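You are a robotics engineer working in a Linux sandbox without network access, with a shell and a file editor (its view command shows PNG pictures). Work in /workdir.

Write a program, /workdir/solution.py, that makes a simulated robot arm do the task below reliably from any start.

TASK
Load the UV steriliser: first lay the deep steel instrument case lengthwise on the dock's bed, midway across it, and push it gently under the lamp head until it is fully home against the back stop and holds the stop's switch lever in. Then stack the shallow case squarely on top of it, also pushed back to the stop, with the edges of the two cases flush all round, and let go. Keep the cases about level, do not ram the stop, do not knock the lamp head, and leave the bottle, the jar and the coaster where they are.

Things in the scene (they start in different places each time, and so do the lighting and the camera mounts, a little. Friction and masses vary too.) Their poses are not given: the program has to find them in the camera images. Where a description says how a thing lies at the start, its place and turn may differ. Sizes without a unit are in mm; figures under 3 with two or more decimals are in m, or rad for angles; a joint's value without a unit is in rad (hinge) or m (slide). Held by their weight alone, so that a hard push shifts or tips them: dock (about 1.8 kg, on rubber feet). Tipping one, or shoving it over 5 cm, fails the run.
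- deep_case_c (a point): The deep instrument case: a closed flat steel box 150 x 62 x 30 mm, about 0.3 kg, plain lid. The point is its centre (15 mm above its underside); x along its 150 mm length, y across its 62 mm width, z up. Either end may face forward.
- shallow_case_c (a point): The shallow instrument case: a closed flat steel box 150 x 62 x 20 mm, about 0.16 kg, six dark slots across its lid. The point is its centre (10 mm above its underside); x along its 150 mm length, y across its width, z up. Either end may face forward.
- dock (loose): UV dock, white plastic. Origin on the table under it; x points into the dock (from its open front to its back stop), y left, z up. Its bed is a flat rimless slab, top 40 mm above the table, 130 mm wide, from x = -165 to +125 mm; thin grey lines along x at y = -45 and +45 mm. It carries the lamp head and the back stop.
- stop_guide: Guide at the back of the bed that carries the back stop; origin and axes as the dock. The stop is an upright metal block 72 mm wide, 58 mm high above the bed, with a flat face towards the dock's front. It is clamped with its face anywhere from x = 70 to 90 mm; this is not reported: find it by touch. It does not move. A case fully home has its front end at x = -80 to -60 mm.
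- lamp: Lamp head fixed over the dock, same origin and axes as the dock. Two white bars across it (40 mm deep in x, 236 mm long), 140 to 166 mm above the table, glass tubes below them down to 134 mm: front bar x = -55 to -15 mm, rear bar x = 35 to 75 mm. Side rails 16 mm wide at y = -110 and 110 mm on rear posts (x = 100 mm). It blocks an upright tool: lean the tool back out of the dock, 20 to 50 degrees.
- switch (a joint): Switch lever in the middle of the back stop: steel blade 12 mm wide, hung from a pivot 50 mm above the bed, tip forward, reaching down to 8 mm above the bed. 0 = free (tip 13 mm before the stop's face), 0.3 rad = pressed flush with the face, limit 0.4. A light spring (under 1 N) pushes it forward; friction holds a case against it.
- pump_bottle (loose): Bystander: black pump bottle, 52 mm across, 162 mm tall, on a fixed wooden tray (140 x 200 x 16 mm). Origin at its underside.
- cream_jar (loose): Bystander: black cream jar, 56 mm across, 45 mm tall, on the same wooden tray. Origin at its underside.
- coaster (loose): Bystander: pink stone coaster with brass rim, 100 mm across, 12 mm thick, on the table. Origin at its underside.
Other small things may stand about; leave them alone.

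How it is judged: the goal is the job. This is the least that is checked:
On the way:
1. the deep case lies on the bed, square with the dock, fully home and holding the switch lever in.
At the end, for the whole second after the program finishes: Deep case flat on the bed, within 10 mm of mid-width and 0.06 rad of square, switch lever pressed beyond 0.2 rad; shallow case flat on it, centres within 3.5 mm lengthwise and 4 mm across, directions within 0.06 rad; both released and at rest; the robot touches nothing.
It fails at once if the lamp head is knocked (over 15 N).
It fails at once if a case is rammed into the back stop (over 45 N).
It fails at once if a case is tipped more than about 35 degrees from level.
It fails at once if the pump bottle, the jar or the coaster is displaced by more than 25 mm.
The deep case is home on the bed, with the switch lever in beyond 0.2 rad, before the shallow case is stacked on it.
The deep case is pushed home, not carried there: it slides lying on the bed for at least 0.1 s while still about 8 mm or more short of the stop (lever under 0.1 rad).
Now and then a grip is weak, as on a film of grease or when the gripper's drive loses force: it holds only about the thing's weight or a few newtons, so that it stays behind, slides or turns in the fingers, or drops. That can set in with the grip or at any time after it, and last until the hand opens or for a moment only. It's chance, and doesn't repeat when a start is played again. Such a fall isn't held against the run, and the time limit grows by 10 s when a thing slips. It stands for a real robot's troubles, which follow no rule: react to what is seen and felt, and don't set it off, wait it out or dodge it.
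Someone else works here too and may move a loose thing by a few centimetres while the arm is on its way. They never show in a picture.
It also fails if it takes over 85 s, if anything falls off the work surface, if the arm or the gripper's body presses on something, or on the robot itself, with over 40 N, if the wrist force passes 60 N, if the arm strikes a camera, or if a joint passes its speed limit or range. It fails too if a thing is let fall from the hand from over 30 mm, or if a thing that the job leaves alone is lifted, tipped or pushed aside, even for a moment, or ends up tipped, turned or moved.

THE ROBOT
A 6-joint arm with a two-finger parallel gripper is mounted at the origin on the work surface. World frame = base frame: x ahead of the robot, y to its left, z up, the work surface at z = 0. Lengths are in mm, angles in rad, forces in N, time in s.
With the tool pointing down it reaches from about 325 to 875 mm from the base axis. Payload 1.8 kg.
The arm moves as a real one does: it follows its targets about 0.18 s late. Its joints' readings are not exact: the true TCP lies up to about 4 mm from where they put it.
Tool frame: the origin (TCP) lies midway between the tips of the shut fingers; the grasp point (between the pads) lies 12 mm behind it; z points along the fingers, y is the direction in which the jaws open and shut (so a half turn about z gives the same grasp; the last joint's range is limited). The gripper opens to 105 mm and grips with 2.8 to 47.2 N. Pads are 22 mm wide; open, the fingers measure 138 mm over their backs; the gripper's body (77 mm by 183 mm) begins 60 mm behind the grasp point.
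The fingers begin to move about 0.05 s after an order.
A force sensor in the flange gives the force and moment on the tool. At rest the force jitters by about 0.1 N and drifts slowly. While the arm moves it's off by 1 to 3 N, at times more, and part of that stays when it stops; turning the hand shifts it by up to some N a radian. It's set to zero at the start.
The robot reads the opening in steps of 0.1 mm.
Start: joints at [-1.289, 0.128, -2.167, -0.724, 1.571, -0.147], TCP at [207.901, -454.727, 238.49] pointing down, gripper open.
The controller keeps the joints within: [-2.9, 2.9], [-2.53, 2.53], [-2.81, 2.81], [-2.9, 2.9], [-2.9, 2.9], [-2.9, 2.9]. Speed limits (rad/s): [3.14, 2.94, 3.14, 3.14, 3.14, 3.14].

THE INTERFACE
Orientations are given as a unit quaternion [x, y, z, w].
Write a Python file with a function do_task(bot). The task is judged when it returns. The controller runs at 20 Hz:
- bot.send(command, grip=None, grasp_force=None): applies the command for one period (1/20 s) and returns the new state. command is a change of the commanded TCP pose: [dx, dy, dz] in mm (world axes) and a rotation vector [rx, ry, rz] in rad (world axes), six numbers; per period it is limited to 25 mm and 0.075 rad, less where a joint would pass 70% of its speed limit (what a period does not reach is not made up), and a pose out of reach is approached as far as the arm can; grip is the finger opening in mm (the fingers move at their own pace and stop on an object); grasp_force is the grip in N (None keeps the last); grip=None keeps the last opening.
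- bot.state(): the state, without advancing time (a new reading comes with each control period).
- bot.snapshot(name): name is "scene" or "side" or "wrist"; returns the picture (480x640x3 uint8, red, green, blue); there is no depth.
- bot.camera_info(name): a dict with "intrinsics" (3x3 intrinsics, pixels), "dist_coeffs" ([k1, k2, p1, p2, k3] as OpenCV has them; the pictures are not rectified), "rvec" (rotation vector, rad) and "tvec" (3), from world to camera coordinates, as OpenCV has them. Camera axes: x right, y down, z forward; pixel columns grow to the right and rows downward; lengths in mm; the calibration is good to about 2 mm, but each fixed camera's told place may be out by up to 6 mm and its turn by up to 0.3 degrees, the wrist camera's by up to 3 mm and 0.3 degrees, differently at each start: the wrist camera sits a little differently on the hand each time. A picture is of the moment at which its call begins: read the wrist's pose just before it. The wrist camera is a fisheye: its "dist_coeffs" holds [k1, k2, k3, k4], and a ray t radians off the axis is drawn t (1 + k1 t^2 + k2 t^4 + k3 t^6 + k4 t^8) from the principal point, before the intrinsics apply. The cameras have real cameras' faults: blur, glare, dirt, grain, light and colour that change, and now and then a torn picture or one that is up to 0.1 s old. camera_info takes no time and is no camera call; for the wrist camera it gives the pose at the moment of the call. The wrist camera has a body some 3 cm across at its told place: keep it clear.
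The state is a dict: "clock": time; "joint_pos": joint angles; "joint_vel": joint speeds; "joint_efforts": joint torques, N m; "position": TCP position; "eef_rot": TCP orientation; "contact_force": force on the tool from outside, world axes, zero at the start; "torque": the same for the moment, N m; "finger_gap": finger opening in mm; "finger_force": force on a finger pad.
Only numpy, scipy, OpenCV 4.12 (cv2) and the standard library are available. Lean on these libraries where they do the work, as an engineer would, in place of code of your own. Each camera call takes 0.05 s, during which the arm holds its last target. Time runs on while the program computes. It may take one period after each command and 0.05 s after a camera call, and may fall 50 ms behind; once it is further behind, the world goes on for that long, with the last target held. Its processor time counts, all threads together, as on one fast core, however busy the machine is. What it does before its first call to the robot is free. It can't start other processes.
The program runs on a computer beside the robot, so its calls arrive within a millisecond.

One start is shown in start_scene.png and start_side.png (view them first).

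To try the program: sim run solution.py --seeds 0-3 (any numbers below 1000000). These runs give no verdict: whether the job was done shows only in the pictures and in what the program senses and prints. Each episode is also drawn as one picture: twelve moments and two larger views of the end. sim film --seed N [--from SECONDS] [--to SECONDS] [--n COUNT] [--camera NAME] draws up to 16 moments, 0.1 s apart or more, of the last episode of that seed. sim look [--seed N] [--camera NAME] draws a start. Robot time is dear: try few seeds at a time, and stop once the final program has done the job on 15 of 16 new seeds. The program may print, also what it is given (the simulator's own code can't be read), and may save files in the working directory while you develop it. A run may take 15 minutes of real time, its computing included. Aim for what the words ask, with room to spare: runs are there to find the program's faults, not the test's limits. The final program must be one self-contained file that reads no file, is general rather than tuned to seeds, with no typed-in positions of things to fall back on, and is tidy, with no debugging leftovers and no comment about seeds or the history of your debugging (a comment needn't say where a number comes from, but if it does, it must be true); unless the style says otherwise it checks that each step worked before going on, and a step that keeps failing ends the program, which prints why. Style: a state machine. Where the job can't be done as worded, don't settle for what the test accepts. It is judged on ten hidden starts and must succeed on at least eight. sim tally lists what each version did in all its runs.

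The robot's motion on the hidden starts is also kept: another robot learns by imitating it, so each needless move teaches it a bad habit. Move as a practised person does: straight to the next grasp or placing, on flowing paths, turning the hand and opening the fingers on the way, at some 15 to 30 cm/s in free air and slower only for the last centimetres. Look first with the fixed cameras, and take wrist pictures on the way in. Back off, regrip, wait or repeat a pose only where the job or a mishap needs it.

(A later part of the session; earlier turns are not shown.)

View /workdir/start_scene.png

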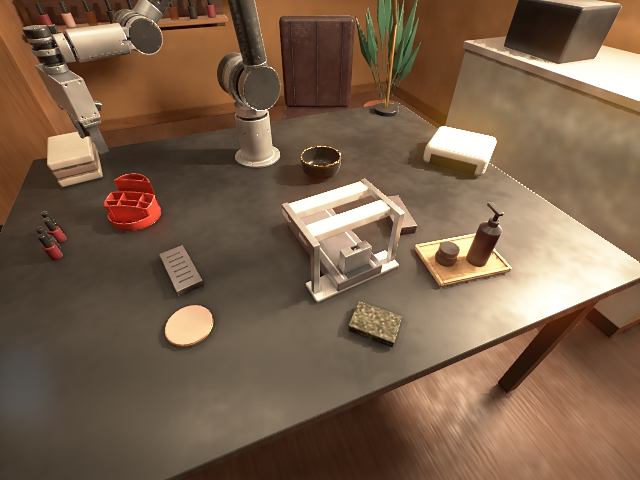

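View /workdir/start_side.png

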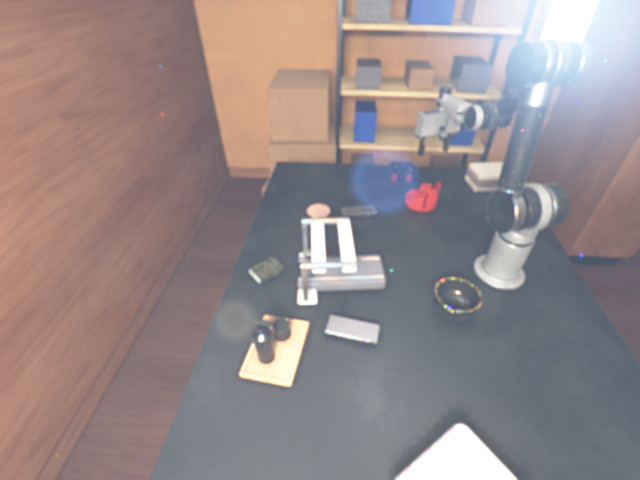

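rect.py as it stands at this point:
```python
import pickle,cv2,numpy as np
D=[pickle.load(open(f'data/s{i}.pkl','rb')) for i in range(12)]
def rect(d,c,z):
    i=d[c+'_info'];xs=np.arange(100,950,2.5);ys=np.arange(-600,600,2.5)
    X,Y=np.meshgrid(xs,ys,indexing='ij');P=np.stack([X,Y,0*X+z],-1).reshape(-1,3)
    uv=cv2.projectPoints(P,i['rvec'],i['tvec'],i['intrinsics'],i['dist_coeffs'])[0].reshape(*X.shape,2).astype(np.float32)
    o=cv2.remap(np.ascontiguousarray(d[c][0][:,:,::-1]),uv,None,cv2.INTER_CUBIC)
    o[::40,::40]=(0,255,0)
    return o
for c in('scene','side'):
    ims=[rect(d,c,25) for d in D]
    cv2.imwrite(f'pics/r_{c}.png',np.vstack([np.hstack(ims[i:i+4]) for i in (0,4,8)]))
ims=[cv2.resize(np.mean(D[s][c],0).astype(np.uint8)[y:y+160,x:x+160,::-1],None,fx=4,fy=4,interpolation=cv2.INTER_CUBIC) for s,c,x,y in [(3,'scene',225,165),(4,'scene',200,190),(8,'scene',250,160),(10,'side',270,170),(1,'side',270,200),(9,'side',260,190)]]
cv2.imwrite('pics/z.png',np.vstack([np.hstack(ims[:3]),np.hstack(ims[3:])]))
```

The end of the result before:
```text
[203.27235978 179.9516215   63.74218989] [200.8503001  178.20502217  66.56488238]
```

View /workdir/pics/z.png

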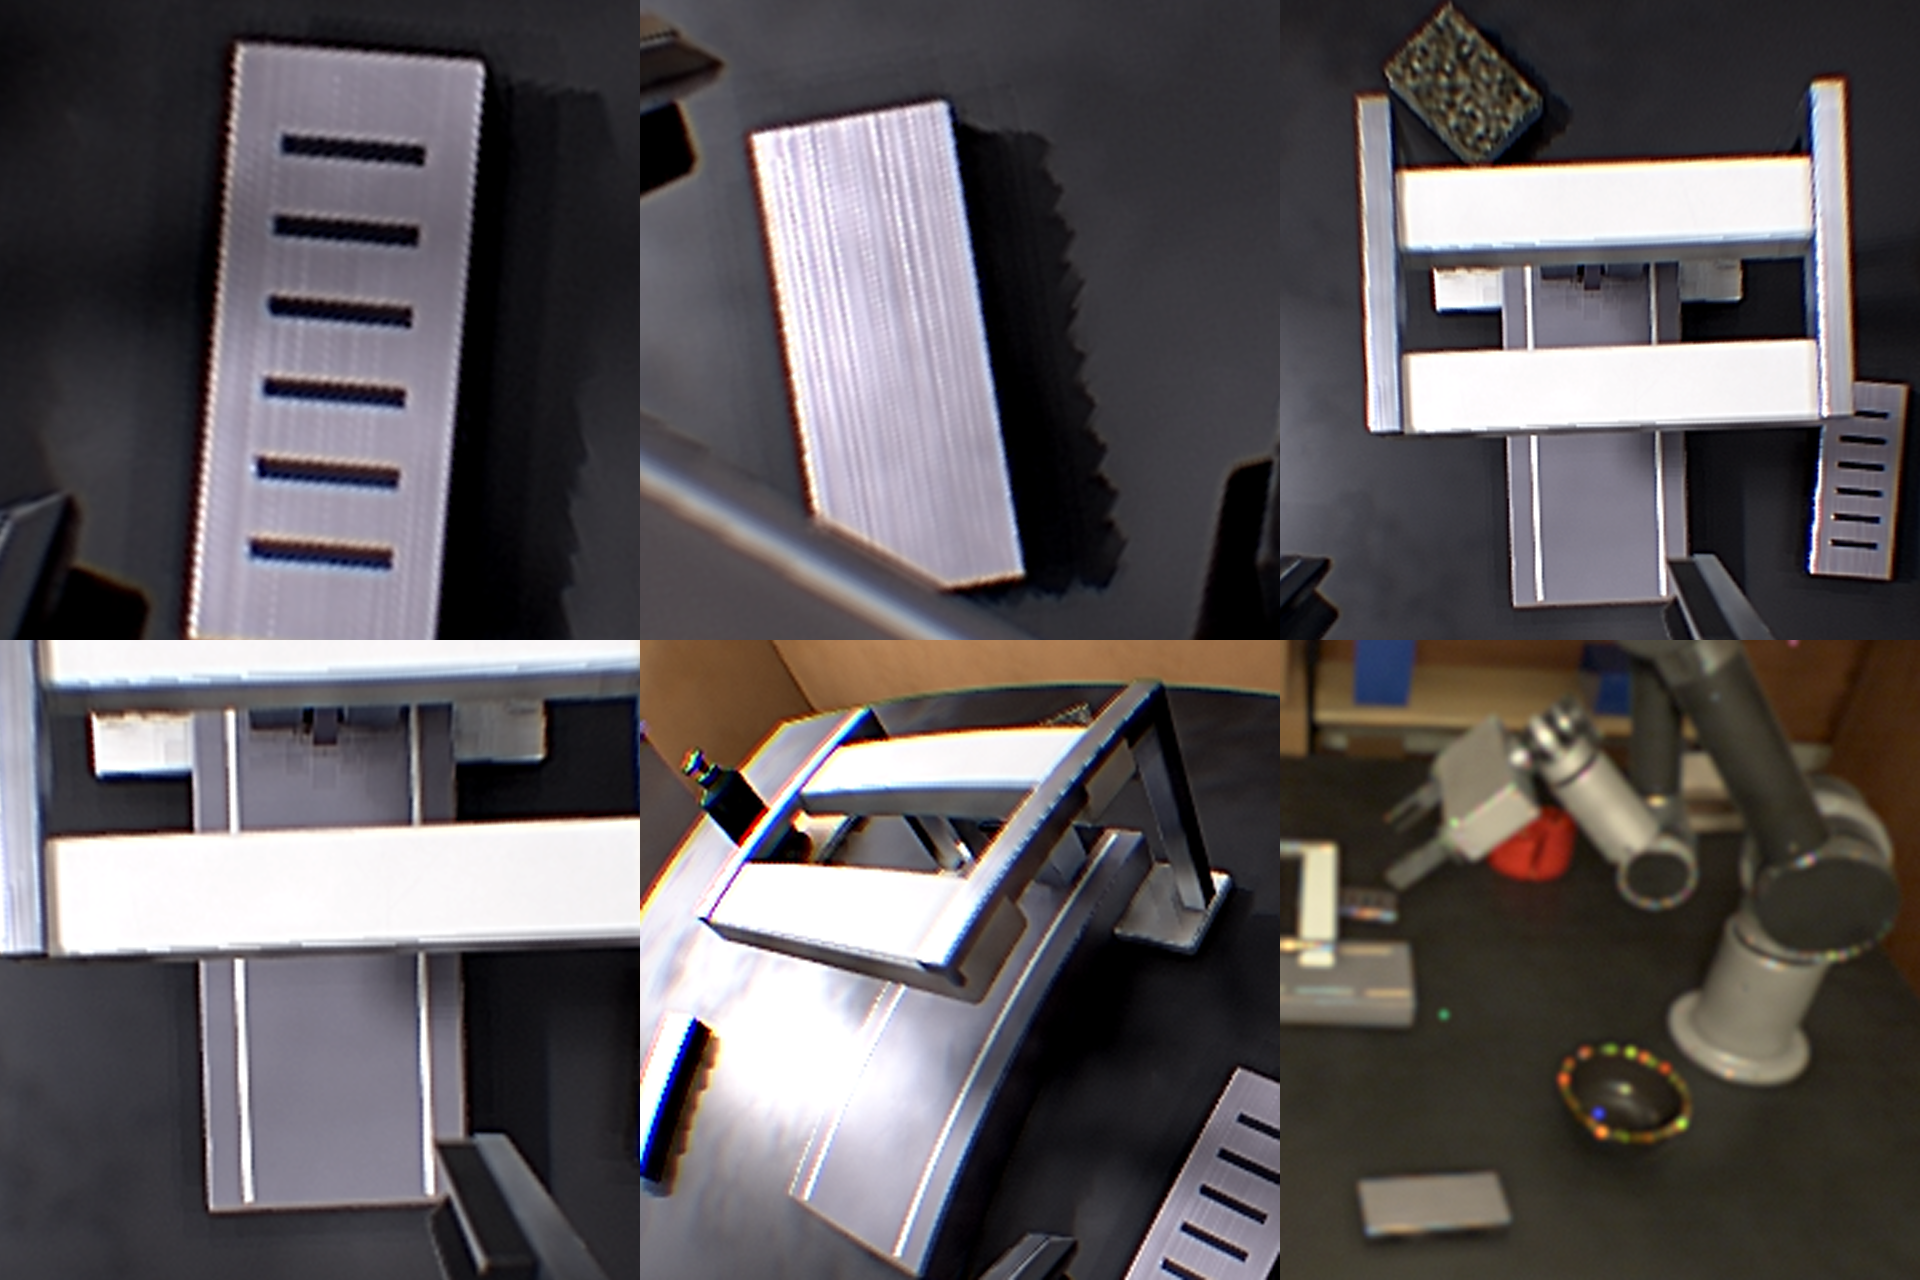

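```bash
cd /workdir; mkdir -p src; cat > src/a_vision.py <<'E'
"""Load the UV steriliser: the deep case onto the bed, then the shallow case on top of it.

Each case is taken across its width with the hand leaning back, laid down as far into the dock
as the lamp head allows, let go, and pushed home by touch with two fingertips on its end.
The fixed cameras find the things; wrist pictures taken on the way refine and check them.
Units are mm, rad, N and s. Poses are 4x4 matrices.
"""
import itertools
from collections import Counter, namedtuple

import cv2
import numpy as np
from scipy.interpolate import BSpline
from scipy.spatial.transform import Rotation

cv2.setNumThreads(1)

# ---------------------------------------------------------------- geometry

HALF_LENGTH, HALF_WIDTH = 75.0, 31.0
DEEP_HEIGHT, SHALLOW_HEIGHT = 30.0, 20.0
SLOTS_X = np.arange(-50.0, 51.0, 20.0)
BED_TOP, BAR_TOP, RAIL_TOP = 40.0, 166.0, 172.0
STOP_RANGE = (70.0, 90.0)

# Boxes are (low corner, high corner) in the frame of the thing they belong to.
BED_BOXES = np.array([[(-165, -65, 0), (125, 65, BED_TOP)]], float)
STOP_BOXES = np.array([[(70, -36, BED_TOP), (115, 36, 98)]], float)
LAMP_BOXES = np.array([[(-55, -118, 138), (-15, 118, BAR_TOP)], [(35, -118, 138), (75, 118, BAR_TOP)],
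                       [(-55, 102, 156), (110, 118, RAIL_TOP)], [(-55, -118, 156), (110, -102, RAIL_TOP)],
                       [(90, 102, 0), (110, 118, 156)], [(90, -118, 0), (110, -102, 156)]], float)
DOCK_BOXES = np.concatenate([BED_BOXES, STOP_BOXES, LAMP_BOXES])
BODY_BOX = np.array([(-38.5, -91.5, -150), (38.5, 91.5, -72)])


def pose(position=(0, 0, 0), rotvec=(0, 0, 0)):
    matrix = np.eye(4)
    matrix[:3, :3] = cv2.Rodrigues(np.array(rotvec, float))[0]
    matrix[:3, 3] = position
    return matrix


def level_pose(x, y, z=0.0, yaw=0.0):
    return pose((x, y, z), (0, 0, yaw))


def yaw_of(matrix):
    """Heading of the x axis, read off the y axis so that leaning does not matter."""
    return np.arctan2(-matrix[0, 1], matrix[1, 1])


def tilt_of(matrix):
    return np.arccos(np.clip(matrix[2, 2], -1, 1))


def levelled(matrix, z):
    return level_pose(matrix[0, 3], matrix[1, 3], z, yaw_of(matrix))


def relative(frame, matrix):
    return np.linalg.solve(frame, matrix)


def transform(matrix, points):
    """Points moved by one pose, or by each of a stack of poses."""
    return points @ np.swapaxes(matrix[..., :3, :3], -1, -2) + matrix[..., None, :3, 3]


def difference(start, end):
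    """Shift and rotation vector, in world axes, that take one pose to the other."""
    turn = Rotation.from_matrix(end[:3, :3] @ start[:3, :3].T).as_rotvec()
    return np.r_[end[:3, 3] - start[:3, 3], turn]


def displaced(matrix, change):
    """The inverse of difference()."""
    result = pose(rotvec=change[3:]) @ matrix
    result[:3, 3] = matrix[:3, 3] + change[:3]
    return result


def case_boxes(height):
    """A case's frame is at the middle of its lid."""
    return np.array([[(-HALF_LENGTH, -HALF_WIDTH, -height), (HALF_LENGTH, HALF_WIDTH, 0)]])


def hand_boxes(gap):
    inner, outer = gap / 2, gap / 2 + 16
    return np.array([BODY_BOX, [(-13, inner, -72), (13, outer, 1)], [(-13, -outer, -72), (13, -inner, 1)]])


# ---------------------------------------------------------------- vision

class Outline:
    """Level, straight edges of a thing: (x0, y0, x1, y1, z, sign).

    Sign 1: brighter to the left of the edge, seen from above. Sign 0: brighter on either side.
    """

    def __init__(self, edges, spacing):
        self.edges = np.array(edges, float)
        self.spacing = spacing
        points, tangents, owners = [], [], []
        for index, (x0, y0, x1, y1, z, _) in enumerate(self.edges):
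            along = np.array([x1 - x0, y1 - y0, 0])
            length = np.linalg.norm(along)
            count = max(1, round(length / spacing))
            points += [(x0, y0, z) + along * (k + 0.5) / count for k in range(count)]
            tangents += [along / length] * count
            owners += [index] * count
        self.points, self.tangents, self.owners = np.array(points), np.array(tangents), np.array(owners)
        self.lefts = np.cross((0, 0, 1), self.tangents)
        self.signs = self.edges[self.owners, 5]


def band_along_x(x0, x1, y0, y1, z, sign):
    return [(x0, y0, x1, y0, z, sign), (x1, y1, x0, y1, z, sign)]


def band_along_y(x0, x1, y0, y1, z, sign):
    return [(x0, y1, x0, y0, z, sign), (x1, y0, x1, y1, z, sign)]


LID = (-HALF_LENGTH, HALF_LENGTH, -HALF_WIDTH, HALF_WIDTH, 0, 0)
LID_EDGES = band_along_x(*LID) + band_along_y(*LID)
SLOT_EDGES = [edge for x in SLOTS_X for edge in band_along_y(x + 2.5, x - 2.5, -16, 16, 0, 1)]
PLAIN_LID = Outline(LID_EDGES, 8)
SLOTTED_LID = Outline(LID_EDGES + SLOT_EDGES, 8)
DOCK_OUTLINE = Outline(
    band_along_y(-55, -15, -100, 100, BAR_TOP, 1) + band_along_y(35, 75, -100, 100, BAR_TOP, 1)
    + band_along_x(-55, 108, -118, 118, RAIL_TOP, 0) + band_along_x(-55, 108, -102, 102, RAIL_TOP, 0)
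    + band_along_x(-165, 65, -65, 65, BED_TOP, 0) + band_along_y(-165, 125, -65, 65, BED_TOP, 0)
    + band_along_x(-158, 65, -47, -43, BED_TOP, 1) + band_along_x(-158, 65, 43, 47, BED_TOP, 1), 12)

# support: share of the visible outline that lies on edges in the pictures; count: its sample points.
Fit = namedtuple("Fit", "pose support count")


class View:
    """One picture with its camera model, and the hand as it was at that moment."""

    def __init__(self, picture, info, hand, gap):
        self.info = {key: np.asarray(info[key], float) for key in ("rvec", "tvec", "intrinsics", "dist_coeffs")}
        self.eye = np.linalg.inv(pose(info["tvec"], info["rvec"]))[:3, 3]
        self.picture = picture
        self.hand, self.gap = hand, gap
        grey = cv2.cvtColor(picture, cv2.COLOR_RGB2GRAY).astype(np.float32)
        self.grey = cv2.GaussianBlur(grey, (0, 0), 0.7)
        grain = np.median(np.abs(self.grey[2::4, ::4] - self.grey[:-2:4, ::4]))
        self.faint = 1.0 + 0.7 * grain  # weakest slope, in grey levels per pixel, that counts as an edge

    def project(self, points):
        lens = cv2.fisheye if len(self.info["dist_coeffs"]) == 4 else cv2
        flat = np.ascontiguousarray(points, float).reshape(-1, 1, 3)
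        pixels = lens.projectPoints(flat, *self.info.values())[0]
        return pixels.reshape(*points.shape[:-1], 2).astype(np.float32)

    def sample(self, pixels):
        return cv2.remap(self.grey, pixels.astype(np.float32), None, cv2.INTER_LINEAR,
                         borderMode=cv2.BORDER_REPLICATE)

    def sees(self, points, blockers):
        """Which points are in the picture and hidden neither by the hand nor by (pose, boxes) blockers."""
        pixels = self.project(points)
        seen = ((pixels > 6) & (pixels < np.array(self.grey.shape[::-1]) - 7)).all(axis=1)
        for frame, boxes in [(self.hand, hand_boxes(self.gap)), *blockers]:
            local = transform(np.linalg.inv(frame), np.vstack([self.eye, points]))
            rays = local[1:] - local[0] + 1e-9
            hits = (boxes[:, :, None] - local[0]) / rays
            enter, leave = hits.min(axis=1).max(axis=2), hits.max(axis=1).min(axis=2)
            seen &= ~((enter < leave) & (leave > 0) & (enter < 1 - 3 / np.linalg.norm(rays, axis=1))).any(axis=0)
        return seen

    def edge_fields(self, corner, shape, cell, z, blockers):
        """Edges in the level plane z, seen from above: two signed channels and two blind to sign."""
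        rows, columns = shape[0] // 4, shape[1] // 4
        x, y = np.meshgrid(np.arange(columns) * 4 + 1.5, np.arange(rows) * 4 + 1.5)
        grid = np.dstack([corner[0] + x * cell, corner[1] + y * cell, np.full_like(x, z)])
        plane = self.sample(cv2.resize(self.project(grid), None, fx=4, fy=4))
        seen = self.sees(grid.reshape(-1, 3), blockers).reshape(rows, columns).astype(np.float32)
        gx, gy = (cv2.Sobel(plane, -1, *order, scale=0.125) for order in ((1, 0), (0, 1)))
        slope = cv2.magnitude(gx, gy) + 1e-6
        weight = slope / (slope + 2 * self.faint) * (cv2.resize(seen, None, fx=4, fy=4) > 0.8)
        cos, sin = gx / slope, gy / slope
        return (np.dstack([cos, sin, cos * cos - sin * sin, 2 * cos * sin]) * weight[..., None]).astype(np.float32)

    def edge_offsets(self, outline, matrix, chosen, radius):
        """For chosen outline points: pixels to the best edge across them, its slope, and the pixel normal."""
        base, half = outline.points[chosen], outline.tangents[chosen] * outline.spacing / 2
        pixel, ahead, left = self.project(transform(matrix, np.stack([base, base + half,
                                                                      base + outline.lefts[chosen]])))
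        along = ahead - pixel
        normal = along[:, ::-1] * (1, -1) / np.linalg.norm(along, axis=1, keepdims=True)
        normal *= np.sign(np.sum(normal * (left - pixel), axis=1, keepdims=True))
        steps = np.arange(-radius - 1, radius + 1.1, 0.5)
        across = pixel[:, None] + normal[:, None] * steps[:, None]
        profile = np.mean([self.sample(across + along[:, None] * k) for k in np.linspace(-0.8, 0.8, 5)], axis=0)
        slope = profile[:, 2:] - profile[:, :-2]
        slope = np.where(outline.signs[chosen, None] > 0, slope, np.abs(slope))
        before, here, after = slope[:, :-2], slope[:, 1:-1], slope[:, 2:]
        peak = np.where((here >= before) & (here > after) & (here > 0), here, 0)
        best = np.arange(len(pixel)), np.argmax(np.sqrt(peak) * np.exp(-0.5 * (steps[2:-2] / radius) ** 2), axis=1)
        bend = np.minimum(before[best] - 2 * here[best] + after[best], -1e-6)
        offset = steps[2:-2][best[1]] + np.clip(0.25 * (before[best] - after[best]) / bend, -0.25, 0.25)
        return offset, peak[best], normal


def search(views, outline, z, low, high, yaws, cell, count=1, blockers=()):
    """The best few level poses of an outline at height z, with its origin between the corners low and high."""
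    reach = int(np.linalg.norm(outline.edges[:, :4].reshape(-1, 2), axis=1).max() / cell) + 2
    corner = np.array(low, float) - reach * cell
    shape = (np.ceil((np.subtract(high, low) / cell + 2 * reach + 1) / 4).astype(int) * 4)[::-1]
    fields = {level: sum(view.edge_fields(corner, shape, cell, z + level, blockers) for view in views)
              for level in set(outline.edges[:, 4])}
    scores = []
    for yaw in yaws:
        turn = level_pose(0, 0, 0, yaw)[:2, :2]
        templates = {level: np.zeros((2 * reach + 1, 2 * reach + 1, 4), np.float32) for level in fields}
        for x0, y0, x1, y1, level, sign in outline.edges:
            ends = np.rint((np.array([(x0, y0), (x1, y1)]) @ turn.T / cell + reach) * 16).astype(int).tolist()
            left = yaw + np.arctan2(y1 - y0, x1 - x0) + np.pi / 2
            signed = 1.0 if sign else 0.3
            ink = (signed * np.cos(left), signed * np.sin(left),
                   (1 - signed) * np.cos(2 * left), (1 - signed) * np.sin(2 * left))
            cv2.line(templates[level], *ends, ink, shift=4)
        scores.append(sum(cv2.matchTemplate(fields[level], templates[level], cv2.TM_CCORR) for level in fields))
    best, which = np.max(scores, axis=0), np.argmax(scores, axis=0)
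    found = []
    for _ in range(count):
        spot = cv2.minMaxLoc(best)[3]
        found.append(level_pose(*(corner + np.array(spot) * cell), z, yaws[which[spot[::-1]]]))
        cv2.circle(best, spot, int(18 / cell), -1e3, -1)
    return found


# Expected error of a first guess: shifts along, then turns about, the thing's x, y and z axes.
ON_TABLE = (15, 15, 0.01, 1e-4, 1e-4, 0.2)
LEVEL = (15, 15, 6, 1e-4, 1e-4, 0.2)
IN_HAND = (10, 2, 6, 1e-4, 0.2, 0.02)


def refine(views, outline, guess, spread, radii, blockers=()):
    """Draw an outline onto the pictures' edges, seeking them within each of radii (pixels) in turn."""
    matrix, moved = guess, np.zeros(6)
    prior = 1 / np.square(spread)
    nudges = np.diag([0.5, 0.5, 0.5, 0.005, 0.005, 0.005])
    sights = [(view, view.sees(transform(guess, outline.points), blockers)) for view in views]
    sights = [(view, chosen) for view, chosen in sights if chosen.sum() >= 6]
    if not sights:
        return Fit(guess, 0.0, 0)
    for radius in radii:
        trials = np.array([matrix] + [matrix @ pose(nudge[:3], nudge[3:]) for nudge in nudges])
        rows, offsets, trust = [], [], []
        for view, chosen in sights:
            offset, slope, normal = view.edge_offsets(outline, matrix, chosen, radius)
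            pixels = view.project(transform(trials, outline.points[chosen]))
            rows.append(np.sum((pixels[1:] - pixels[0]) * normal, axis=2).T / nudges.diagonal())
            offsets.append(offset)
            trust.append(np.clip(slope / view.faint - 0.5, 0, 2) / 2)
        rows, offsets, trust = np.vstack(rows), np.concatenate(offsets), np.concatenate(trust)
        step = np.zeros(6)
        for scale in radius * np.array([1, 0.5, 0.3, 0.25, 0.25]):
            weighted = rows.T * (trust / (1 + ((offsets - rows @ step) / scale) ** 2) ** 2)
            step = np.linalg.solve(weighted @ rows + np.diag(prior), weighted @ offsets - prior * moved)
        matrix, moved = matrix @ pose(step[:3], step[3:]), moved + step
    on_edge = []
    for view, chosen in sights:
        offset, slope, _ = view.edge_offsets(outline, matrix, chosen, 3)
        on_edge += list((np.abs(offset) < 1.2) & (slope > view.faint))
    return Fit(matrix, float(np.mean(on_edge)), len(on_edge))


def evidence(fit):
    """Ranks fits: good support counts for more when more of the outline is in sight."""
    return (fit.support - 0.35) * np.sqrt(fit.count)


def lid_look(views, matrix, blockers=()):
    """How strongly a lid shows the slots' pattern (relative contrast), and how coloured it is."""
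    x, y = np.meshgrid(np.arange(-59.0, 60.0, 2.0), np.arange(-12.0, 13.0, 6.0))
    points = transform(matrix, np.dstack([x, y, np.zeros_like(x)]))
    stripes, colours = [], []
    for view in views:
        seen = view.sees(points[2], blockers)
        if seen.mean() < 0.5:
            continue
        pixels = view.project(points[:, seen])
        profile = view.sample(pixels).mean(axis=0)
        ripple = profile - cv2.blur(profile[None], (10, 1))[0]
        stripes.append(abs(np.mean(ripple * np.exp(2j * np.pi * x[0, seen] / 20))) * 2 / (profile.mean() + 5))
        colour = cv2.remap(view.picture, pixels, None, cv2.INTER_LINEAR).mean(axis=(0, 1))
        colours.append(np.ptp(colour) / (colour.max() + 5))
    return max(stripes, default=0.0), min(colours, default=0.0)


def find_dock(views):
    """The dock within the arm's reach, its open front towards the robot."""
    guesses = search(views, DOCK_OUTLINE, 0, (420, -280), (800, 280), np.radians(np.arange(-32, 33, 4)), 5, 2)
    return max((refine(views, DOCK_OUTLINE, guess, ON_TABLE, (3, 2, 2), [(guess, DOCK_BOXES)])
                for guess in guesses), key=evidence)


def facing(matrix, heading):
    """A case's pose with the end that points more nearly along heading as its far end."""
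    return matrix if np.cos(yaw_of(matrix) - heading) >= 0 else matrix @ level_pose(0, 0, 0, np.pi)


def find_lids(views, dock):
    """Case-sized lids on the table within the arm's reach, the most convincing first."""
    blockers = [(dock, DOCK_BOXES)]
    guesses = search(views, PLAIN_LID, (DEEP_HEIGHT + SHALLOW_HEIGHT) / 2, (290, -520), (760, 520),
                     np.radians(np.arange(-90, 90, 6)), 4, 10, blockers)
    fits = [refine(views, PLAIN_LID, facing(guess, yaw_of(dock)), LEVEL, (2, 2, 1.5), blockers) for guess in guesses]
    lids = []
    for fit in sorted(fits, key=evidence, reverse=True):
        if all(np.linalg.norm((fit.pose - lid.pose)[:2, 3]) > 100 for lid in lids):
            lids.append(fit)
    return lids

E
cat > tv.py <<'E'
import pickle,time,sys,glob
exec(open('src/a_vision.py').read())
np.set_printoptions(precision=2,suppress=True,linewidth=170)
def hp(s): return pose(s['position'],Rotation.from_quat(s['eef_rot']).as_rotvec())
def draw(im,v,o,T,k,bl=(),col=(0,255,0),off=(0,0)):
    P=transform(T,o.points);m=v.sees(P,bl)
    for u in v.project(P)[m]: cv2.circle(im,tuple(np.rint(((u-off+.5)*k-.5)*16).astype(int).tolist()),16,col,-1,shift=4)
if __name__=='__main__':
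  out=[]
  for s in range(int(sys.argv[1]),int(sys.argv[2])):
    d=pickle.load(open(f'data/s{s}.pkl','rb'));t=time.process_time()
    V=[View(d[c][0],d[c+'_info'],hp(d['state']),105) for c in('scene','side')]
    D=find_dock(V);t1=time.process_time();L=find_lids(V,D.pose);t2=time.process_time();bl=[(D.pose,DOCK_BOXES)]
    print(s,D.pose[:2,3],'%.1f sup %.2f %d  t %.2f %.2f'%(np.degrees(yaw_of(D.pose)),D.support,D.count,t1-t,t2-t1))
    for l in L[:4]: print('     ',l.pose[:3,3],relative(D.pose,l.pose)[:2,3],'%.1f sup %.2f %d ev %.1f'%(np.degrees(yaw_of(l.pose)),l.support,l.count,evidence(l)),'%.3f %.2f'%lid_look(V,l.pose,bl))
    ims=[]
    for v,off,w in zip(V,((100,140),(230,170)),(340,220)):
        im=cv2.resize(v.picture[off[1]:off[1]+210,off[0]:off[0]+w,::-1],None,fx=1.2,fy=1.2)
        draw(im,v,DOCK_OUTLINE,D.pose,1.2,bl,off=off)
        for l in L[:2]: draw(im,v,PLAIN_LID,l.pose,1.2,bl,(0,0,255),off)
        ims.append(im)
    out.append(np.hstack(ims))
  cv2.imwrite('pics/z.png',np.vstack([np.hstack(out[i:i+3]) for i in range(0,len(out)-2,3)]))
E
OMP_NUM_THREADS=1 python3 tv.py 0 12
```

View /workdir/pics/z.png

```text
0 [ 416.15 -240.36] -10.2 sup 0.18 414  t 0.22 0.27
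      [469.45 175.    23.11] [-20.98 418.24] -3.5 sup 0.37 108 ev 0.2 0.005 0.07
      [598.36 215.01  28.1 ] [ 98.82 480.42] -94.8 sup 0.34 108 ev -0.1 0.030 0.02
      [ 606.91 -308.98   28.34] [199.88 -33.81] -99.7 sup 0.34 108 ev -0.1 0.020 0.10
1 [408.29 -41.69] 9.0 sup 0.13 397  t 0.22 0.26
      [476.69  78.83  27.34] [ 86.43 108.32] 9.5 sup 0.48 99 ev 1.3 0.028 0.07
      [558.1  -40.16  23.08] [148.21 -21.95] -77.1 sup 0.43 98 ev 0.8 0.001 0.10
      [ 584.66 -150.19   24.6 ] [ 157.21 -134.77] -76.0 sup 0.30 107 ev -0.5 0.006 0.09
      [406.96 221.74  25.97] [ 39.93 260.39] -25.8 sup 0.26 108 ev -0.9 0.008 0.02
2 [ 443.27 -150.12] -8.2 sup 0.18 412  t 0.23 0.26
      [459.2  285.71  25.92] [-46.43 433.64] 1.0 sup 0.34 108 ev -0.1 0.005 0.02
      [609.51 270.16  26.27] [104.56 439.69] -94.8 sup 0.31 108 ev -0.4 0.006 0.02
      [ 627.82 -295.99   26.75] [ 203.47 -118.05] -98.1 sup 0.30 108 ev -0.6 0.005 0.01
      [ 454.69 -389.44   24.77] [  45.45 -235.25] -5.4 sup 0.14 70 ev -1.7 0.006 0.08
3 [ 417.71 -237.6 ] 3.9 sup 0.11 427  t 0.21 0.25
      [378.62 248.06  28.22] [ -5.96 487.2 ] 9.1 sup 0.37 108 ev 0.2 0.006 0.21
      [643.34 298.37  26.29] [261.57 519.38] 86.0 sup 0.35 108 ev 0.0 0.017 0.26
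      [ 368.2  -158.54   25.18] [-44.02  82.25] 91.8 sup 0.10 58 ev -1.9 0.036 0.21
4 [ 451.25 -239.02] -9.6 sup 0.15 412  t 0.21 0.25
      [529.03 234.09  31.22] [ -2.42 479.46] 15.6 sup 0.30 108 ev -0.6 0.011 0.03
      [ 635.8  -228.59   22.44] [180.21  41.14] -100.6 sup 0.22 108 ev -1.3 0.054 0.09
      [ 630.18 -333.82   27.21] [192.26 -63.54] -99.4 sup 0.20 108 ev -1.5 0.003 0.07
      [347.91 -43.84  24.17] [-134.52  175.16] 80.4 sup 0.04 98 ev -3.1 0.005 0.15
5 [ 471.28 -209.57] -4.2 sup 0.21 419  t 0.21 0.25
      [275.41 161.7   25.52] [-222.74  355.79] -7.3 sup 0.46 108 ev 1.2 0.023 0.17
      [ 401.96 -452.55   23.53] [ -51.2  -247.44] -8.9 sup 0.34 96 ev -0.1 0.043 0.08
      [ 656.48 -289.72   26.2 ] [190.61 -66.27] 86.8 sup 0.22 108 ev -1.3 0.016 0.02
      [600.73 222.74  24.76] [ 97.19 440.68] -8.8 sup 0.21 108 ev -1.4 0.011 0.09
6 [ 393.93 -140.06] -2.4 sup 0.13 421  t 0.21 0.24
      [624.04 172.62  27.05] [216.56 322.21] -19.1 sup 0.37 108 ev 0.2 0.040 0.06
      [303.28 269.18  25.85] [-108.02  405.  ] 10.6 sup 0.30 108 ev -0.6 0.008 0.06
      [ 558.41 -305.92   24.66] [ 171.41 -158.7 ] -86.4 sup 0.21 108 ev -1.4 0.014 0.06
      [662.83 317.18  25.12] [249.14 468.3 ] -15.4 sup 0.17 108 ev -1.9 0.052 0.02
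7 [351.53 -50.82] -11.0 sup 0.14 422  t 0.21 0.24
      [330.64 218.98  26.68] [-72.16 260.82] -95.7 sup 0.37 108 ev 0.2 0.005 0.07
      [548.72 291.58  24.51] [127.99 373.83] -85.5 sup 0.36 108 ev 0.1 0.024 0.03
      [313.89  67.91  25.56] [-59.68 109.33] -95.9 sup 0.34 73 ev -0.1 0.088 0.07
      [ 455.33 -457.02   23.24] [ 179.65 -378.81] 5.6 sup 0.22 108 ev -1.3 0.002 0.06
8 [ 351.81 -136.98] -0.8 sup 0.09 409  t 0.21 0.24
      [434.69  -2.92  25.71] [ 81.08 135.16] 6.3 sup 0.56 102 ev 2.1 0.017 0.03
      [341.06 115.84  23.24] [-14.13 252.65] -93.2 sup 0.25 108 ev -1.0 0.002 0.05
      [557.95 232.08  23.99] [201.18 371.79] -89.8 sup 0.14 108 ev -2.2 0.007 0.11
      [ 457.01 -438.08   25.67] [ 109.22 -299.66] -12.4 sup 0.02 88 ev -3.1 0.002 0.05
9 [ 457.37 -162.65] 6.7 sup 0.09 396  t 0.21 0.24
      [639.11  -1.37  28.44] [199.43 138.81] -76.8 sup 0.50 108 ev 1.6 0.016 0.02
      [518.21 -36.91  27.25] [ 75.2  117.72] 5.2 sup 0.43 99 ev 0.8 0.023 0.03
      [ 611.55 -145.07   25.67] [155.19  -0.66] 5.1 sup 0.39 72 ev 0.3 0.037 0.01
      [678.07 320.88  28.09] [275.99 454.24] -78.9 sup 0.38 108 ev 0.3 0.006 0.24
10 [ 404.6  -218.88] -7.8 sup 0.09 420  t 0.21 0.24
      [341.09 136.94  21.36] [-111.48  343.83] -11.6 sup 0.31 108 ev -0.4 0.019 0.06
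      [ 572.08 -289.9    25.28] [175.61 -47.49] 67.8 sup 0.27 107 ev -0.8 0.014 0.02
      [624.85 305.27  24.95] [146.65 549.31] -80.4 sup 0.27 108 ev -0.8 0.005 0.22
11 [ 325.38 -241.17] -14.5 sup 0.14 426  t 0.21 0.25
      [ 502.79 -327.77   34.32] [193.44 -39.39] -101.0 sup 0.44 108 ev 0.9 0.005 0.16
      [451.89  84.86  31.18] [ 40.79 347.33] 15.3 sup 0.40 108 ev 0.5 0.029 0.10
      [555.48 229.43  20.58] [104.86 513.24] -102.7 sup 0.31 108 ev -0.5 0.016 0.04
```

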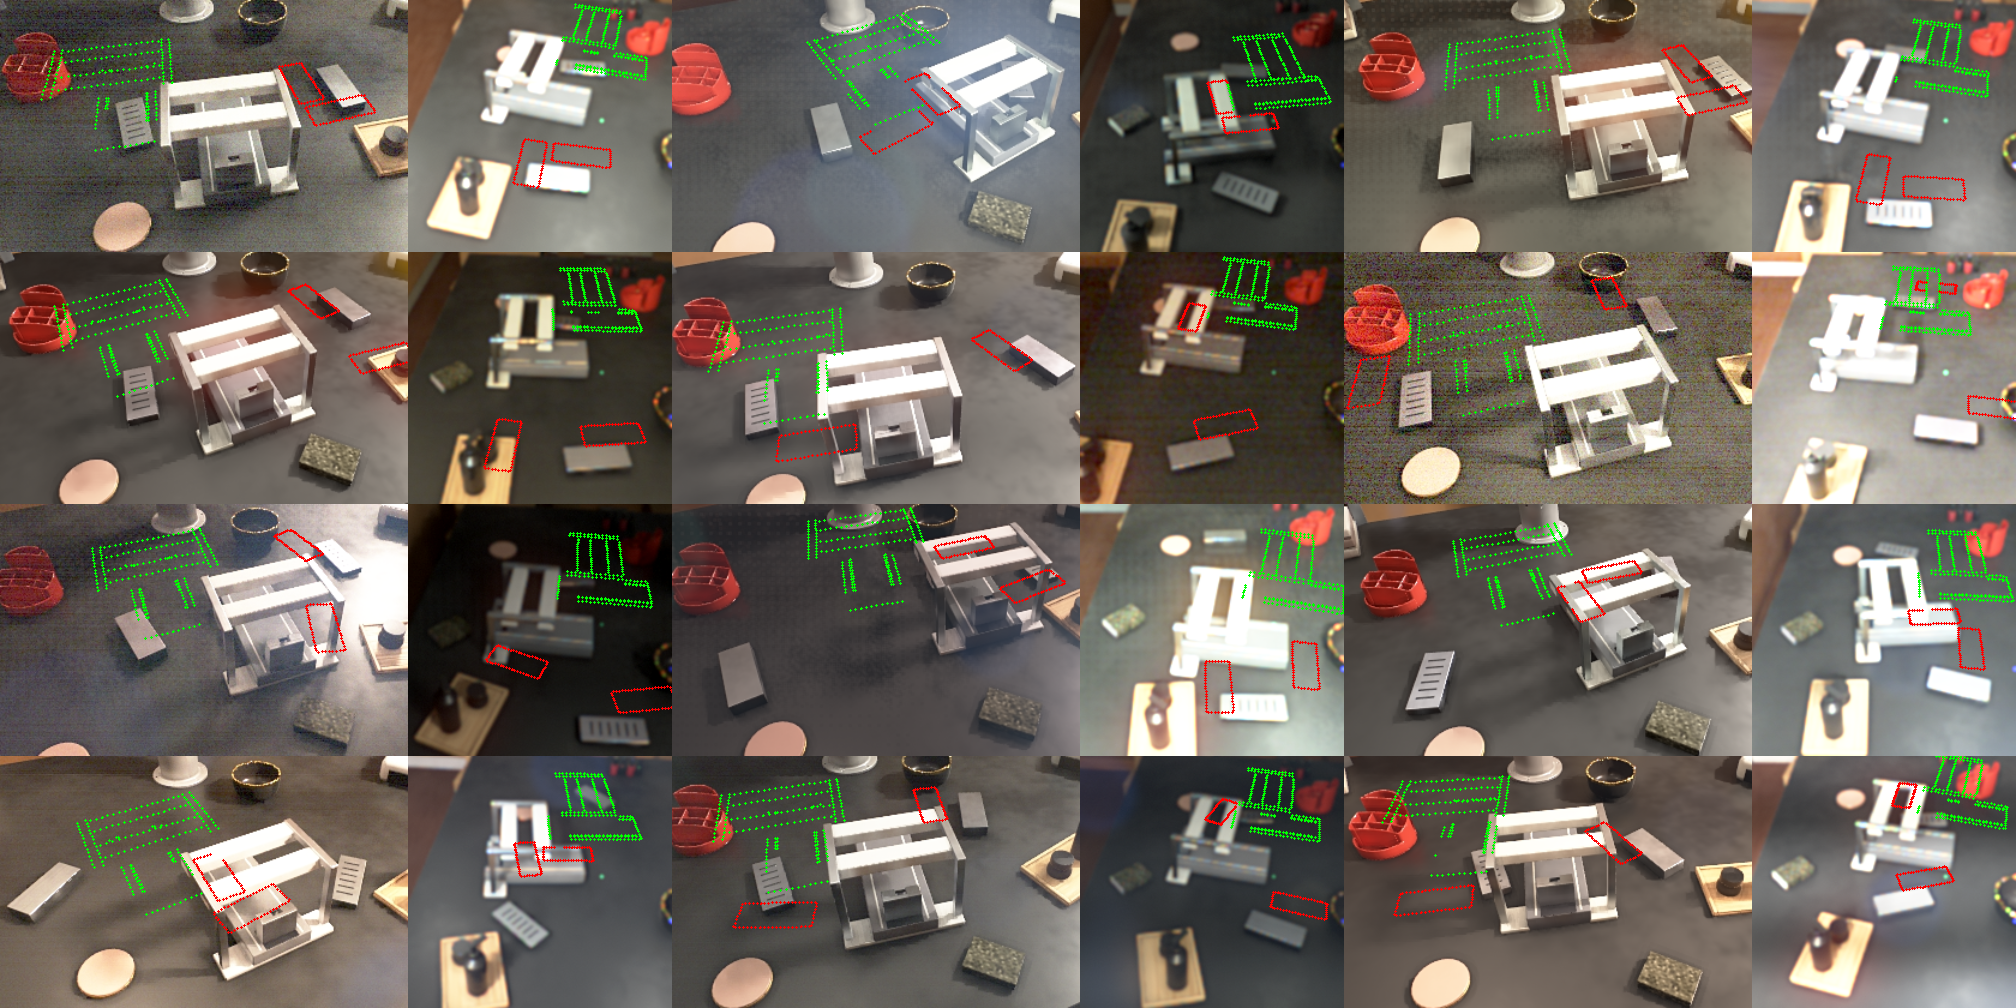

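```bash
cd /workdir; sed -i 's/level_pose(\*(corner + np.array(spot) \* cell)/level_pose(*(low + np.array(spot) * cell)/' src/a_vision.py; OMP_NUM_THREADS=1 python3 tv.py 0 12
```

View /workdir/pics/z.png

```text
0 [605.35 -57.38] -11.2 sup 0.63 415  t 0.22 0.27
      [ 458.89 -234.82   26.98] [-109.16 -202.54] -0.6 sup 0.79 108 ev 4.5 0.116 0.10
      [514.48 261.91  25.1 ] [-151.22  295.52] -3.1 sup 0.73 108 ev 4.0 0.003 0.00
      [684.74 294.68  16.29] [  9.41 360.77] -97.8 sup 0.67 108 ev 3.3 0.007 0.07
1 [590.91 140.49] 9.7 sup 0.57 417  t 0.22 0.25
      [497.35 306.84  16.8 ] [-64.32 179.69] -23.3 sup 0.99 79 ev 5.7 0.102 0.06
      [ 489.36 -169.45   24.34] [-152.12 -288.51] -2.7 sup 0.91 100 ev 5.6 0.002 0.03
2 [634.68  19.88] -9.1 sup 0.63 411  t 0.21 0.25
      [540.47 349.45  26.36] [-144.97  310.6 ] 1.3 sup 0.91 108 ev 5.8 0.063 0.00
      [ 538.21 -303.8    24.26] [ -44.27 -334.84] -8.9 sup 0.76 97 ev 4.1 0.004 0.09
      [695.13 369.68  22.18] [  4.57 354.96] -88.6 sup 0.70 108 ev 3.7 0.012 0.14
3 [602.2  -41.34] 1.7 sup 0.71 398  t 0.21 0.24
      [419.79 320.37  25.69] [-171.31  367.1 ] 9.9 sup 0.87 108 ev 5.4 0.001 0.18
      [ 535.44 -243.81   26.52] [ -72.91 -200.35] -4.8 sup 0.72 96 ev 3.6 0.137 0.13
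      [657.08 352.97  24.7 ] [ 66.86 392.45] 91.1 sup 0.59 108 ev 2.5 0.051 0.27
4 [630.21 -76.79] -9.5 sup 0.71 417  t 0.21 0.24
      [583.1  315.61  30.16] [-111.25  379.23] 16.3 sup 0.85 108 ev 5.2 0.005 0.06
      [ 492.33 -324.78   25.29] [ -95.04 -267.35] -2.4 sup 0.78 97 ev 4.3 0.127 0.08
5 [652.5  -25.43] -4.9 sup 0.45 405  t 0.20 0.24
      [ 488.09 -351.75   20.85] [-136.01 -339.15] -5.1 sup 0.86 108 ev 5.3 0.105 0.14
      [413.36 241.91  24.04] [-261.05  245.99] -7.3 sup 0.71 108 ev 3.8 0.005 0.01
      [686.05 311.34  21.2 ] [  4.74 338.4 ] -3.7 sup 0.44 108 ev 0.9 0.014 0.09
6 [584.44  44.8 ] -2.7 sup 0.71 400  t 0.20 0.24
      [ 475.   -212.7    24.71] [ -97.3  -262.33] 10.5 sup 0.92 92 ev 5.5 0.035 0.16
      [385.56 351.9   18.5 ] [-213.    297.47] 1.7 sup 0.80 108 ev 4.6 0.137 0.00
      [709.46 267.4   17.78] [114.49 228.19] -17.5 sup 0.59 108 ev 2.5 0.017 0.13
7 [530.37 137.57] -6.7 sup 0.59 408  t 0.20 0.24
      [632.41 354.15  19.36] [ 76.22 226.96] -84.2 sup 0.74 108 ev 4.1 0.008 0.01
      [ 536.52 -374.63   31.01] [  65.54 -508.03] 4.0 sup 0.71 108 ev 3.8 0.002 0.09
      [467.81 343.07  23.35] [-85.98 196.85] 1.0 sup 0.71 75 ev 3.1 0.024 0.01
8 [557.31  36.65] 6.3 sup 0.51 400  t 0.20 0.24
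      [ 549.71 -346.14   30.98] [ -49.49 -379.65] -15.2 sup 0.81 108 ev 4.8 0.134 0.03
      [401.56 249.01  27.86] [-131.55  228.15] -14.7 sup 0.59 68 ev 2.0 0.001 0.01
      [643.77 317.76  24.93] [116.74 269.94] 93.1 sup 0.43 108 ev 0.8 0.001 0.04
9 [636.65   2.31] 6.2 sup 0.61 397  t 0.20 0.24
      [ 421.89 -383.13   25.02] [-254.89 -360.17] -44.2 sup 0.86 108 ev 5.3 0.002 0.05
      [724.03  87.54  20.67] [96.02 75.35] -81.2 sup 0.80 74 ev 3.8 0.000 0.00
      [697.76 358.87  25.42] [ 99.02 347.94] -74.7 sup 0.64 108 ev 3.0 0.009 0.33
      [634.04 238.99  19.13] [ 22.81 235.59] -35.9 sup 0.66 94 ev 3.0 0.118 0.03
10 [587.67 -32.69] -7.0 sup 0.64 408  t 0.20 0.24
      [412.12 227.68  27.25] [-206.09  236.93] -20.5 sup 1.00 108 ev 6.8 0.002 0.05
      [ 473.89 -286.53   23.67] [ -81.88 -265.86] 2.6 sup 0.84 91 ev 4.6 0.102 0.01
      [720.46 338.29  14.67] [ 86.41 384.44] -75.2 sup 0.72 108 ev 3.9 0.002 0.18
11 [515.15 -75.84] -10.9 sup 0.67 420  t 0.20 0.24
      [505.03 168.08  28.15] [-56.12 237.58] 16.7 sup 0.69 108 ev 3.6 0.001 0.00
      [ 438.03 -207.37   21.95] [ -50.82 -143.76] 2.3 sup 0.74 77 ev 3.4 0.030 0.10
      [635.95 302.58  20.11] [ 46.96 394.44] 76.6 sup 0.64 108 ev 3.0 0.040 0.24
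```

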